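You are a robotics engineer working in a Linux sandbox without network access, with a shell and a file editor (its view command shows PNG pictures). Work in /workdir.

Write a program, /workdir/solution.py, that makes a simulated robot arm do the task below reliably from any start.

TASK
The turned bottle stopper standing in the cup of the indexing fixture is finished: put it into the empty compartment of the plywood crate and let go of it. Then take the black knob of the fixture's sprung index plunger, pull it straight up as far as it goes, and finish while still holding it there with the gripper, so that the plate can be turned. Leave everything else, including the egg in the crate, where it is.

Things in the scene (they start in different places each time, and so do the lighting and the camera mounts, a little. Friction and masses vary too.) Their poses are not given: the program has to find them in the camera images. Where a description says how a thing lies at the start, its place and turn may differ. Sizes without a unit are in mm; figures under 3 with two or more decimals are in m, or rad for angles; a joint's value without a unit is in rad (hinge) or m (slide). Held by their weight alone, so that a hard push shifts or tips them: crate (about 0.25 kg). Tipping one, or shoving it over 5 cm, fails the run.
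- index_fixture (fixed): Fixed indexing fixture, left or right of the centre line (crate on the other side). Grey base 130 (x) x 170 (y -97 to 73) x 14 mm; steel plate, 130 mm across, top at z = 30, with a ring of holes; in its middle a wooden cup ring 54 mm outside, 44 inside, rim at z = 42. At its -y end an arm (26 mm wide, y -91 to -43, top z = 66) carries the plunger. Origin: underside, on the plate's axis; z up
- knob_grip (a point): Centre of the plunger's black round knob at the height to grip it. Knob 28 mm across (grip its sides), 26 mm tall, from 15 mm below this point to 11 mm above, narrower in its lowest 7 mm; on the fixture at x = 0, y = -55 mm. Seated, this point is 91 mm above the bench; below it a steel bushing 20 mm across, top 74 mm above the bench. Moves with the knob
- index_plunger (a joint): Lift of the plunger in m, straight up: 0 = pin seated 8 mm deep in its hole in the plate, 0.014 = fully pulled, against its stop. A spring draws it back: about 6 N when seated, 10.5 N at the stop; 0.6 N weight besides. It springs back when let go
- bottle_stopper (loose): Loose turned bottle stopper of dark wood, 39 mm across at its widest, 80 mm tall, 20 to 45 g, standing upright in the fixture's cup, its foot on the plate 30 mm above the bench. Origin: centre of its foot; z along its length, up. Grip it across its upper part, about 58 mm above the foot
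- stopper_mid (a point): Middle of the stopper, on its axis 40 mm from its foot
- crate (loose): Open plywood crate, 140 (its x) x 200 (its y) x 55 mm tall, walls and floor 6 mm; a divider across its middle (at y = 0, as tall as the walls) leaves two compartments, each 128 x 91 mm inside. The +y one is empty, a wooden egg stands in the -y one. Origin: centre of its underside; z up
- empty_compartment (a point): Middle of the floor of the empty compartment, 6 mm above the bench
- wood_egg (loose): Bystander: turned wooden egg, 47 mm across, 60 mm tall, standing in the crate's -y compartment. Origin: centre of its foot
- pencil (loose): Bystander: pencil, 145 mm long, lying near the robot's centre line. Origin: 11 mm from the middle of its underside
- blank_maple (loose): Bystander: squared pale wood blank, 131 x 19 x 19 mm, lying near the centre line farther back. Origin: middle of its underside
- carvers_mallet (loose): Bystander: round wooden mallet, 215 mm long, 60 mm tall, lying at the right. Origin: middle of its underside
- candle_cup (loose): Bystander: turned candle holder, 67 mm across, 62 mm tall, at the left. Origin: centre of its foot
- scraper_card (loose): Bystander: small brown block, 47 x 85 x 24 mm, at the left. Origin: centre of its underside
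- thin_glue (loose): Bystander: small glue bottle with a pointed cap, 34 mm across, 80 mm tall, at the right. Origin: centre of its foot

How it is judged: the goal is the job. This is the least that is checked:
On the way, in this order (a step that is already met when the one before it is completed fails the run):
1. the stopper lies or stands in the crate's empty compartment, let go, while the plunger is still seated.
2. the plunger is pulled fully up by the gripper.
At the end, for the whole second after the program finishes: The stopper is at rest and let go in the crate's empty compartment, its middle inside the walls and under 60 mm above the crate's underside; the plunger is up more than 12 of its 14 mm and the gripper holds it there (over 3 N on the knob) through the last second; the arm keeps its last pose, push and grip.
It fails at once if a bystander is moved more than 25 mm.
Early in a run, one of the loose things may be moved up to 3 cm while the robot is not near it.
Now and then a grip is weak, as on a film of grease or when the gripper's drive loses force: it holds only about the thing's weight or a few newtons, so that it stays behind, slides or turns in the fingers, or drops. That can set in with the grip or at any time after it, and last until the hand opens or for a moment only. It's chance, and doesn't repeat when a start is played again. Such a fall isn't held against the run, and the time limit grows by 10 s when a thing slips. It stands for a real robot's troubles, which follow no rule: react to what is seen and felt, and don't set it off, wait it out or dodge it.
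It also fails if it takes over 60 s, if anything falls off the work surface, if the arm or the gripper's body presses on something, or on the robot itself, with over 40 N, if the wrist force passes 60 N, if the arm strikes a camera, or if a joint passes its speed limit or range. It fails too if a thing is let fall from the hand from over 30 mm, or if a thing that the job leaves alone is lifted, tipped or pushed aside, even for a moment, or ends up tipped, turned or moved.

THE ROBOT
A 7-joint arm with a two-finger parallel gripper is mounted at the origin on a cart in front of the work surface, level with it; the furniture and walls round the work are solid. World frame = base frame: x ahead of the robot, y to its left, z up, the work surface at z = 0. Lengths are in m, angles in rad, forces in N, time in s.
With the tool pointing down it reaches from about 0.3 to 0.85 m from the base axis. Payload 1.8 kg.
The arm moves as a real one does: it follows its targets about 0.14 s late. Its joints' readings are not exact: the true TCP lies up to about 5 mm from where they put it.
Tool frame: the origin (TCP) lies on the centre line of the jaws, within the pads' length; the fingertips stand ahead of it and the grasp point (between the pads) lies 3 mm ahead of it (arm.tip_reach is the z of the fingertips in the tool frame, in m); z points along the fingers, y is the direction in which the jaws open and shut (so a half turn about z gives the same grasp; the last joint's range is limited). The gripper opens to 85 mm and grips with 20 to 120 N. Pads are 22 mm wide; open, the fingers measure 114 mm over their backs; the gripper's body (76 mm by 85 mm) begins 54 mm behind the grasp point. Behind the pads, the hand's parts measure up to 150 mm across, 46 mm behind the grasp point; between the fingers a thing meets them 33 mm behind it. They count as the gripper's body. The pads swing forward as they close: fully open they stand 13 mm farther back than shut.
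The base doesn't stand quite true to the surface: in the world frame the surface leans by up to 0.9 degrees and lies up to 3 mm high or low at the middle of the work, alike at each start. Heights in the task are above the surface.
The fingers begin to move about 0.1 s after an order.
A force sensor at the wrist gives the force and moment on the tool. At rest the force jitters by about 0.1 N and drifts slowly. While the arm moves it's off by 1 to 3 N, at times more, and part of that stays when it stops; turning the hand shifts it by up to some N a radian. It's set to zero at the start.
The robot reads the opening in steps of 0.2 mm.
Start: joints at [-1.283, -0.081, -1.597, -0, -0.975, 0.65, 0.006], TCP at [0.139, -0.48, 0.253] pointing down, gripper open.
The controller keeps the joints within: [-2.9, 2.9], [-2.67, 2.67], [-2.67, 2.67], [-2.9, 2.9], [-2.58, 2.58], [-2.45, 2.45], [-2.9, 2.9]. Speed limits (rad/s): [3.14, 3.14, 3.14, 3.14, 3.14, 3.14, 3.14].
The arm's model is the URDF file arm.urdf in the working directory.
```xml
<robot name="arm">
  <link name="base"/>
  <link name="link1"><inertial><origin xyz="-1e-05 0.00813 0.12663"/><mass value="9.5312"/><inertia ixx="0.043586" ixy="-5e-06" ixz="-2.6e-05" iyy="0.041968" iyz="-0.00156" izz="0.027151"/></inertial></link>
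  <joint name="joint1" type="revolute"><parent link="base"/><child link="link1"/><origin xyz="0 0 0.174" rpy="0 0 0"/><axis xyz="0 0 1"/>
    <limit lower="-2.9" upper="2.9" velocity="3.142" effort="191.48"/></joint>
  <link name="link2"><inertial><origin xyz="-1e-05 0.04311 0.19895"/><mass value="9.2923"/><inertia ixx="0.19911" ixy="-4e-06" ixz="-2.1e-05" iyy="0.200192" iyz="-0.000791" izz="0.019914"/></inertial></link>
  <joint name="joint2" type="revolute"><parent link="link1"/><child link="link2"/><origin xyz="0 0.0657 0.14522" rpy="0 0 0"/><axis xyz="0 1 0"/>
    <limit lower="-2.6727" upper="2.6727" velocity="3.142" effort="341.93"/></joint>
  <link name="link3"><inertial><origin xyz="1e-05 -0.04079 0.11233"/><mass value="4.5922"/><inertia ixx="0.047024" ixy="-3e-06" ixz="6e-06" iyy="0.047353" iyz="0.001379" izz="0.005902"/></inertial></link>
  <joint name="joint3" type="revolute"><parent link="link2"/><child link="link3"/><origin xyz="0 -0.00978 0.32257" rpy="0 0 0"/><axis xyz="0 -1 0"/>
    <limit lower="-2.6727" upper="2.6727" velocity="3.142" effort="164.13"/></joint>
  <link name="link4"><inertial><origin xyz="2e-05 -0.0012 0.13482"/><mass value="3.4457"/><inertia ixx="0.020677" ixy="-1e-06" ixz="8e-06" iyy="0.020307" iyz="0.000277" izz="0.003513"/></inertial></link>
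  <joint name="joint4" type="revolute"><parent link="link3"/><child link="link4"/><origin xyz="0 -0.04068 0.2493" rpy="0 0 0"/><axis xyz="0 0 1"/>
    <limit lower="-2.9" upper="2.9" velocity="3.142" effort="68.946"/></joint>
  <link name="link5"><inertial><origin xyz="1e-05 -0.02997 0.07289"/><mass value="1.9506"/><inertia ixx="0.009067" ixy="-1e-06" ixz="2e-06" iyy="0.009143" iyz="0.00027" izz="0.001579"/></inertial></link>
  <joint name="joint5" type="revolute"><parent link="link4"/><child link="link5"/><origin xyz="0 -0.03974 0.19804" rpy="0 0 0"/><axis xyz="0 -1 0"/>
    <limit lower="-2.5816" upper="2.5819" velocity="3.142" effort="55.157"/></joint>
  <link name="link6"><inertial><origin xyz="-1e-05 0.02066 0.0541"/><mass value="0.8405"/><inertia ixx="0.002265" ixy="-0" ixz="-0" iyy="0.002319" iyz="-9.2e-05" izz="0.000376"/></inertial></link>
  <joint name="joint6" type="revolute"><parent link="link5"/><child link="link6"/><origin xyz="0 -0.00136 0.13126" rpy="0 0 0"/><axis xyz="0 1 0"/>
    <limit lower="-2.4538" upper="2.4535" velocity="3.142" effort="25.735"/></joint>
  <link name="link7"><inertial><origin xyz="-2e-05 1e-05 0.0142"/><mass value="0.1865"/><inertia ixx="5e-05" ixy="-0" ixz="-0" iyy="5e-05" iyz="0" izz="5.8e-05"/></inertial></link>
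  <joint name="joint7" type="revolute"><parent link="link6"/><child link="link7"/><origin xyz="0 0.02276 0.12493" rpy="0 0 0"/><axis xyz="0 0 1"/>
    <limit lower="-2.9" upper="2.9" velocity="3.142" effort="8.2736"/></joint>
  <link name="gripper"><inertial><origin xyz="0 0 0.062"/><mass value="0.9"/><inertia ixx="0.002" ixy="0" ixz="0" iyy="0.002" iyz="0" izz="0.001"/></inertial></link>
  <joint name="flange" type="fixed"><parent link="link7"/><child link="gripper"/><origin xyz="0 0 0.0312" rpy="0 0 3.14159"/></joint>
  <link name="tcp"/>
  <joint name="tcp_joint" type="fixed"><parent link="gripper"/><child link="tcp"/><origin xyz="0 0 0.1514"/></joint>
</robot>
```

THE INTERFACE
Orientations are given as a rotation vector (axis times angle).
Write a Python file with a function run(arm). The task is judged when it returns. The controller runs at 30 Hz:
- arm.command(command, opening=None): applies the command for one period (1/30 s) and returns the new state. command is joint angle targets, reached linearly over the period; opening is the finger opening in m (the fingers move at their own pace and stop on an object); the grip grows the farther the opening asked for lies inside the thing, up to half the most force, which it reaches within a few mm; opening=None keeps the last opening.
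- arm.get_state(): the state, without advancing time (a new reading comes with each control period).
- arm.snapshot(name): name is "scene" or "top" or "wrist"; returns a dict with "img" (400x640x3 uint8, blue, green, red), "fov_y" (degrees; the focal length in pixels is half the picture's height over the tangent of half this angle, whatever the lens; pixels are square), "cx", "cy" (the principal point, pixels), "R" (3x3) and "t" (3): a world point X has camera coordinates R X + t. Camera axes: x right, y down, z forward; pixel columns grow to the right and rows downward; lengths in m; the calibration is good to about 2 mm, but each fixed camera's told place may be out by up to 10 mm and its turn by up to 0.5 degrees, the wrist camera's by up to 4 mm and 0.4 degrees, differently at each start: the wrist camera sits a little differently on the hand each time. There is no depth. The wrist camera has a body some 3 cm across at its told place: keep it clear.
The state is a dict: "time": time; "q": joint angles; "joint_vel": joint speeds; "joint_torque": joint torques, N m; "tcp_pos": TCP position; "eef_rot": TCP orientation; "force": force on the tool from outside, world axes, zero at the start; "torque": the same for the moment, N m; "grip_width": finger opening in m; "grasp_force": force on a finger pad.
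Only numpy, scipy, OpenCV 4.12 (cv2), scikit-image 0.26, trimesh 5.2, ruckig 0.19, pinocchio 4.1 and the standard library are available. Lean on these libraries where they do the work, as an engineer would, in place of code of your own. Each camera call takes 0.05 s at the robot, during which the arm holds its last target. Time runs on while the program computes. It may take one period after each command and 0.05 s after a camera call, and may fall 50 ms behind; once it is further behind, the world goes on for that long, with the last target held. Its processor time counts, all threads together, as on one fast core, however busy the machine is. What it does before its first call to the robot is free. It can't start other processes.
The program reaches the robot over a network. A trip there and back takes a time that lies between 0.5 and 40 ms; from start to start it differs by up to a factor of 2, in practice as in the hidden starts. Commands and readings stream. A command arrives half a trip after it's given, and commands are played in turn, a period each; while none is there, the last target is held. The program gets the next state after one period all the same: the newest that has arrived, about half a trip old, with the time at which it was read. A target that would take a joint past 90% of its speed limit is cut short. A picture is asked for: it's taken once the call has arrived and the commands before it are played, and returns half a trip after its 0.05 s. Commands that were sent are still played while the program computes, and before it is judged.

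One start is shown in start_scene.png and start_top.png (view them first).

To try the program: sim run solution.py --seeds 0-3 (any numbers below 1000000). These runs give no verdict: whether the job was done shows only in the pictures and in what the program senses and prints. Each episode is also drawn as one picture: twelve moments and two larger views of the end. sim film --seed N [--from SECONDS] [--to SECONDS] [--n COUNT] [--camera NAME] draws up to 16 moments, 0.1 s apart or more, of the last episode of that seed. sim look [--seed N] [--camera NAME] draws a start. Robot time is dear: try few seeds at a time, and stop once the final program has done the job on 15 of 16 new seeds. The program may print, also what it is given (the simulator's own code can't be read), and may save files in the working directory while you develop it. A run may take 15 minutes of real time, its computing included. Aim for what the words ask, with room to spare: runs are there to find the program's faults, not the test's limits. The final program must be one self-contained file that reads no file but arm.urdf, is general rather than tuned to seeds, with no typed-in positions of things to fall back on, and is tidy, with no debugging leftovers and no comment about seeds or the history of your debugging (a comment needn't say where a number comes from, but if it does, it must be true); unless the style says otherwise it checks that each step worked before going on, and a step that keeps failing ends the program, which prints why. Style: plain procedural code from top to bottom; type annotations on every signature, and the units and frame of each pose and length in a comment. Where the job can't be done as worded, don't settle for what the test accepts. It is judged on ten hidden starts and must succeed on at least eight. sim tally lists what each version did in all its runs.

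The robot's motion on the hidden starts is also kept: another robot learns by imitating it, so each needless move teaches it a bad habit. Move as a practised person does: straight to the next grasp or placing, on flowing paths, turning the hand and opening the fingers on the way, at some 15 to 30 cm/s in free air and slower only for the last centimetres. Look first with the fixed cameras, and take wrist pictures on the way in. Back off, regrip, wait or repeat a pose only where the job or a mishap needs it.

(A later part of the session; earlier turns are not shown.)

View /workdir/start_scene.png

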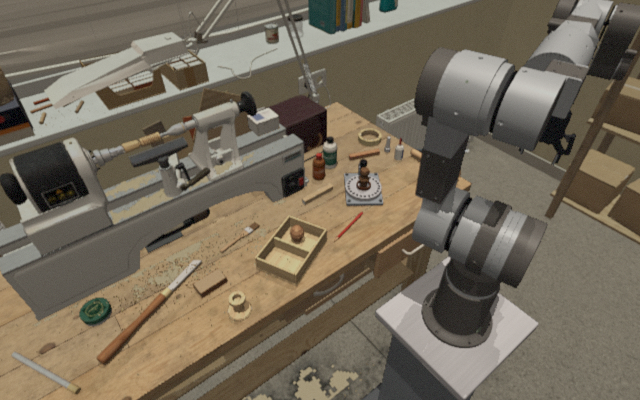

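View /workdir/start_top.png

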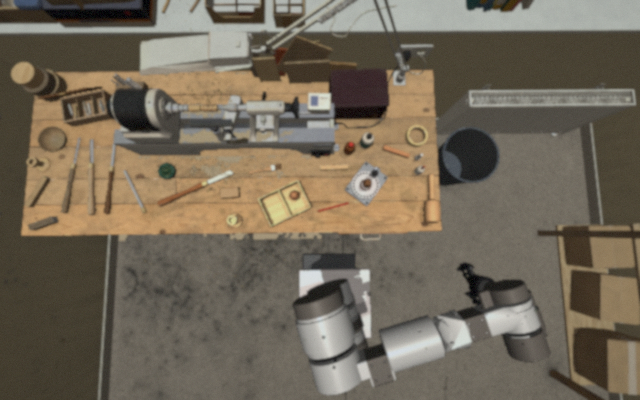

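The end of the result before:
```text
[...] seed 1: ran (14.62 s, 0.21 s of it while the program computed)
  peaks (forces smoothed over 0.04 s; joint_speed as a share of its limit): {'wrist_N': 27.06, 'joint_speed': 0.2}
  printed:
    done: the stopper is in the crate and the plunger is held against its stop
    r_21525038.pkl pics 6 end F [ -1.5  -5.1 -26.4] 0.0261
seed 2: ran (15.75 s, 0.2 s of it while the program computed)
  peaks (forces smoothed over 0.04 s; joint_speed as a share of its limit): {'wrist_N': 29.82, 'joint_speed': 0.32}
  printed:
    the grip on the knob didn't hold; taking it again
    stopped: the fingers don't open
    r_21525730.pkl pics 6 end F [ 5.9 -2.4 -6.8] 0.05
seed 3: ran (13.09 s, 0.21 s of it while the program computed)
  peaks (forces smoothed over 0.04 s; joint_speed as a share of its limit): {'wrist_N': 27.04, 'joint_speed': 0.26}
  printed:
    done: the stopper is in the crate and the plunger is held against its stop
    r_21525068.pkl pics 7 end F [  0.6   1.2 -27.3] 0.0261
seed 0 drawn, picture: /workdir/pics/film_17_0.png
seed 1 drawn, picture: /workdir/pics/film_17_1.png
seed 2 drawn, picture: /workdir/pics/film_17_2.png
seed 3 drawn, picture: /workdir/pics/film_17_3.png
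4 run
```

```bash
cd /workdir; cat > dev/show.py <<'E'
import sys;sys.path.insert(0,"/workdir")
import pickle,numpy as np,cv2,pinocchio as pin
np.set_printoptions(precision=1,suppress=True,linewidth=190)
d=pickle.load(open(f"data/r_{sys.argv[1]}.pkl","rb"))
m=pin.buildModelFromUrdf("arm.urdf");D=m.createData();F=m.getFrameId("tcp")
for n,i,k,r in d["ev"]:
    if n!="start_rig": print(round(d["log"][max(i-1,0)][2]["time"],2),n,k,(r*1000).ravel() if isinstance(r,np.ndarray) else r)
    else: print("fix",r[1]*1000)
if len(sys.argv)>2:
    a,b,st=float(sys.argv[2]),float(sys.argv[3]),int(sys.argv[4])
    for q,o,s in d["log"][::st]:
        if a<=s["time"]<=b:
            pin.framesForwardKinematics(m,D,q);p=D.oMf[F].translation
            print(round(s["time"],2),p*1e3,s["tcp_pos"]*1e3,s["force"],o,round(s["grip_width"]*1e3,1),round(s["grasp_force"],1))
P=[v["img"] for n,i,v in d["pics"][2:]];P+=[P[0]*0]*(-len(P)%3)
cv2.imwrite("pics/w.png",np.vstack([np.hstack(P[i:i+3]) for i in range(0,len(P),3)]))
E
python3 dev/show.py 21525730 10.5 16 2; python3 dev/show.py 21525068; sim film --seed 2 --from 11.5 --to 15 --camera wrist --n 12
```

View /workdir/pics/film_17_2.png

```text
fix [ 1.   1.2 -1.5]
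0.36 spot_fixture 2 [ 482.   246.4    0.  -523.6]
0.36 spot_crate 2 [ 497.3 -149.2    0.4 -436.3]
3.36 measure_fixture 3 [ 475.3  249.2    0.4 -490.9]
3.36 measure_bench_redness 3 0.26430162380771727
3.36 stopper_in_cup 3 [ 475.7  248.5   30.4    0.     0.  1000. ]
4.3 lower 3 None
4.67 close_hand 3 True
4.67 take_stopper 3 [   -0.    -0.    61.     0.     0. -1000.]
4.67 set_down_pose 3 [  517.8  -105.2    67.4 -1810.5]
6.63 measure_crate 4 [ 498.  -142.9    0.4 -436.3]
6.63 stopper_in_hand 4 [  -2.     0.    61.4   75.3    0.  -997.2]
6.63 set_down_pose 4 [  518.8   -97.9    68.6 -1808.6]
8.07 lower 4 None
8.83 compartment_filled 5 True
10.2 measure_fixture 6 [ 475.1  248.7    1.5 -754.3]
11.0 lower 6 None
11.37 close_hand 6 True
13.43 pull_knob 6 False
10.5 [449.2 201.8 148.3] [451.8 195.4 160.3] [-0.7  0.1  0.4] 0.05 50.0 0.0
10.57 [447.3 202.9 137.6] [450.4 198.9 158.4] [-1.4 -0.9  0.2] 0.05 50.0 0.0
10.63 [445.3 204.  125.6] [452.2 202.6 153.9] [ 0.4 -0.1  0.8] 0.05 50.0 0.0
10.7 [443.4 205.1 113.8] [450.3 203.9 143.3] [0.5 0.6 0.8] 0.05 50.0 0.0
10.77 [441.4 206.1 104.2] [446.1 204.  129.7] [-0.3 -0.5 -0.2] 0.05 50.0 0.0
10.83 [439.5 207.2  98.3] [442.8 204.5 116.7] [-0.8 -1.5 -0.2] 0.05 50.0 0.0
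10.9 [437.8 208.3  95.9] [440.3 205.3 106.4] [-0.4 -0.8  0. ] 0.05 50.0 0.0
10.97 [437.4 208.6  95.5] [439.4 206.5 100.1] [ 1.3 -1.4  2.1] 0.05 50.0 1.7
11.03 [437.4 208.6  95.5] [439.6 207.7  98. ] [ 2.5 -3.6  2.6] 0.0 50.0 1.8
11.1 [437.4 208.6  95.5] [439.7 208.2  97.4] [ 2.6 -3.7  3.3] 0.0 50.0 1.9
11.17 [437.4 208.6  95.5] [442.4 207.9  97.8] [ 7.9 -9.   5.3] 0.0 44.2 5.1
11.23 [437.4 208.6  95.5] [446.8 207.   98.9] [ 14.2 -15.3   7.6] 0.0 34.4 9.1
11.3 [437.4 208.6  95.5] [450.1 206.2  99.8] [ 16.4 -16.3   4.2] 0.0 26.1 60.5
11.37 [437.4 208.6  95.5] [450.1 206.2  99.7] [ 17.5 -18.6  15.5] 0.0 26.1 61.9
11.43 [437.4 208.6  95.8] [450.  206.2  99.7] [ 17.4 -18.1  10.6] 0.0 26.1 61.4
11.5 [437.4 208.6  97.6] [450.1 206.2  99.7] [ 16.7 -17.6  12.8] 0.0 26.1 61.5
11.57 [437.4 208.6 100.2] [450.1 206.2  99.7] [ 17.1 -18.1  11.8] 0.0 26.1 61.5
11.63 [437.4 208.6 102.9] [450.1 206.2  99.7] [ 17.2 -18.1  11.6] 0.0 26.1 61.5
11.7 [437.4 208.6 105.6] [450.  206.2  99.8] [ 18.2 -17.6   5.5] 0.0 26.1 60.9
11.77 [437.4 208.6 107.8] [450.  206.2  99.9] [ 21.2 -16.7  -5.9] 0.0 26.1 59.7
11.83 [437.4 208.6 108.5] [449.9 206.2 100.9] [ 22.5 -16.7  -7. ] 0.0 26.1 59.6
11.9 [437.4 208.6 108.3] [449.9 206.2 103.1] [ 21.6 -16.6  -6.8] 0.0 26.1 59.6
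11.97 [437.4 208.6 108.6] [449.9 206.2 104.1] [ 21.9 -16.3  -7.4] 0.0 26.1 59.6
12.03 [437.4 208.6 109. ] [449.9 206.2 104.2] [ 22.4 -16.4  -7.7] 0.0 26.1 59.6
12.1 [437.4 208.6 109.5] [449.9 206.2 104.5] [ 22.4 -16.2  -8. ] 0.0 26.1 59.6
12.17 [437.4 208.6 110. ] [449.9 206.2 104.8] [ 22.4 -15.9  -8.3] 0.0 26.1 59.5
12.23 [437.4 208.6 110.4] [449.9 206.2 105.3] [ 22.6 -16.3  -8.1] 0.0 26.1 59.5
12.3 [437.4 208.6 110.9] [449.9 206.1 105.7] [ 22.4 -16.1  -8.3] 0.0 26.1 59.5
12.37 [437.4 208.6 111.4] [449.9 206.1 106.1] [ 22.3 -16.   -8.6] 0.0 26.1 59.5
12.43 [437.4 208.6 111.8] [449.9 206.1 106.6] [ 22.3 -16.3  -8.6] 0.0 26.1 59.5
12.5 [437.4 208.6 112.3] [449.9 206.1 107. ] [ 22.5 -16.4  -9.1] 0.0 26.1 59.5
12.57 [437.4 208.6 112.8] [449.8 206.1 107.4] [ 22.7 -16.2  -9.2] 0.0 26.1 59.5
12.63 [437.4 208.6 113.2] [449.8 206.1 107.9] [ 22.5 -16.4  -9.1] 0.0 26.1 59.5
12.7 [437.4 208.6 113.7] [449.8 206.2 108.3] [ 22.5 -16.4  -9. ] 0.0 26.1 59.5
12.77 [437.4 208.6 114.2] [449.8 206.1 108.7] [ 22.6 -16.   -9.4] 0.0 26.1 59.5
12.83 [437.4 208.6 114.6] [449.8 206.1 109.1] [ 22.5 -15.8  -9.4] 0.0 26.1 59.5
12.9 [437.4 208.6 115.1] [449.8 206.1 109.6] [ 22.4 -15.9  -9.8] 0.0 26.1 59.5
12.97 [437.4 208.6 115.6] [449.8 206.1 110. ] [ 22.6 -16.   -9.8] 0.0 26.1 59.5
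13.03 [437.4 208.6 116. ] [449.8 206.1 110.4] [ 22.7 -15.9 -10.2] 0.0 26.1 59.5
13.1 [437.4 208.6 116.5] [449.8 206.1 110.9] [ 22.8 -15.8 -10.1] 0.0 26.1 59.5
13.17 [437.4 208.6 117. ] [449.8 206.1 111.3] [ 22.7 -15.9 -10.2] 0.0 26.1 59.6
13.23 [437.4 208.6 117.4] [449.8 206.1 111.7] [ 22.6 -15.7 -10.5] 0.0 26.1 59.6
13.3 [437.4 208.6 117.9] [449.8 206.1 112.2] [ 22.5 -15.6 -10.5] 0.0 26.1 59.6
13.37 [437.4 208.6 118.4] [449.8 206.1 112.6] [ 22.7 -15.7 -10.8] 0.0 26.1 59.6
13.43 [437.4 208.6 118.5] [449.8 206.1 113. ] [ 22.6 -15.9 -11. ] 0.0 26.1 59.6
13.5 [437.4 208.6 118. ] [449.8 206.1 113.4] [ 22.7 -15.8 -10.9] 0.05 26.1 59.6
13.57 [437.4 208.6 118. ] [449.7 206.1 113.5] [ 22.9 -15.1 -10.5] 0.05 27.6 13.5
13.63 [437.4 208.6 118. ] [445.4 206.9 112.6] [ 13.8  -6.7 -10.5] 0.05 37.0 7.4
13.7 [437.4 208.6 118. ] [440.7 207.  112.1] [ 4.2 -2.7 -5.4] 0.05 46.7 2.5
13.77 [437.4 208.6 118. ] [439.2 207.2 112.4] [ 4.  -1.8 -4.5] 0.05 50.0 2.2
13.83 [437.4 208.6 118. ] [439.2 207.2 112.4] [ 4.5 -1.9 -3.9] 0.05 50.0 2.5
13.9 [437.4 208.6 118. ] [439.  207.2 112.6] [ 6.5 -1.9 -6.8] 0.05 50.0 3.3
13.97 [437.4 208.6 118. ] [439.  207.2 113. ] [ 5.9 -2.5 -6.5] 0.05 50.0 3.3
14.03 [437.4 208.6 118. ] [439.  207.2 113. ] [ 5.9 -2.5 -6.6] 0.05 50.0 3.2
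14.1 [437.4 208.6 118. ] [439.1 207.2 113.1] [ 6.  -2.4 -6.4] 0.05 50.0 3.2
14.17 [437.4 208.6 118. ] [439.  207.2 113. ] [ 6.  -2.5 -6.6] 0.05 50.0 3.2
14.23 [437.4 208.6 118. ] [439.  207.2 113. ] [ 5.9 -2.4 -6.5] 0.05 50.0 3.2
14.3 [437.4 208.6 118. ] [439.  207.2 113. ] [ 6.1 -2.3 -6.5] 0.05 50.0 3.2
14.37 [437.4 208.6 118. ] [439.  207.2 113. ] [ 5.9 -2.2 -6.7] 0.05 50.0 3.2
14.43 [437.4 208.6 118. ] [439.  207.2 113.1] [ 5.9 -2.4 -6.8] 0.05 50.0 3.2
fix [ 0.5 -1.1 -4. ]
0.39 spot_fixture 2 [440.9 115.6   0.  261.8]
0.39 spot_crate 2 [ 465.7 -102.1    1.4  174.5]
2.89 measure_fixture 3 [442.6 129.5   1.4 245.7]
2.89 measure_bench_redness 3 0.2393634951809732
2.89 stopper_in_cup 3 None
3.27 stopper_in_cup 4 [ 441.6  129.4   31.4    0.     0.  1000. ]
4.18 lower 4 None
4.55 close_hand 4 True
4.55 take_stopper 4 [    0.    -0.    61.     0.     0. -1000.]
4.55 set_down_pose 4 [  457.3   -54.4    68.4 -1298.3]
5.92 measure_crate 5 [ 472.3 -105.     1.4  174.5]
5.92 stopper_in_hand 5 [  -0.3    0.    63.9   23.5    0.  -999.7]
5.92 set_down_pose 5 [  463.7   -56.7    71.6 -1292.8]
7.47 lower 5 None
8.27 compartment_filled 6 True
9.02 measure_fixture 7 [442.9 129.4   1.4 243.7]
9.83 lower 7 None
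10.2 close_hand 7 True
11.77 pull_knob 7 True
picture: /workdir/pics/part_0_2.png
```

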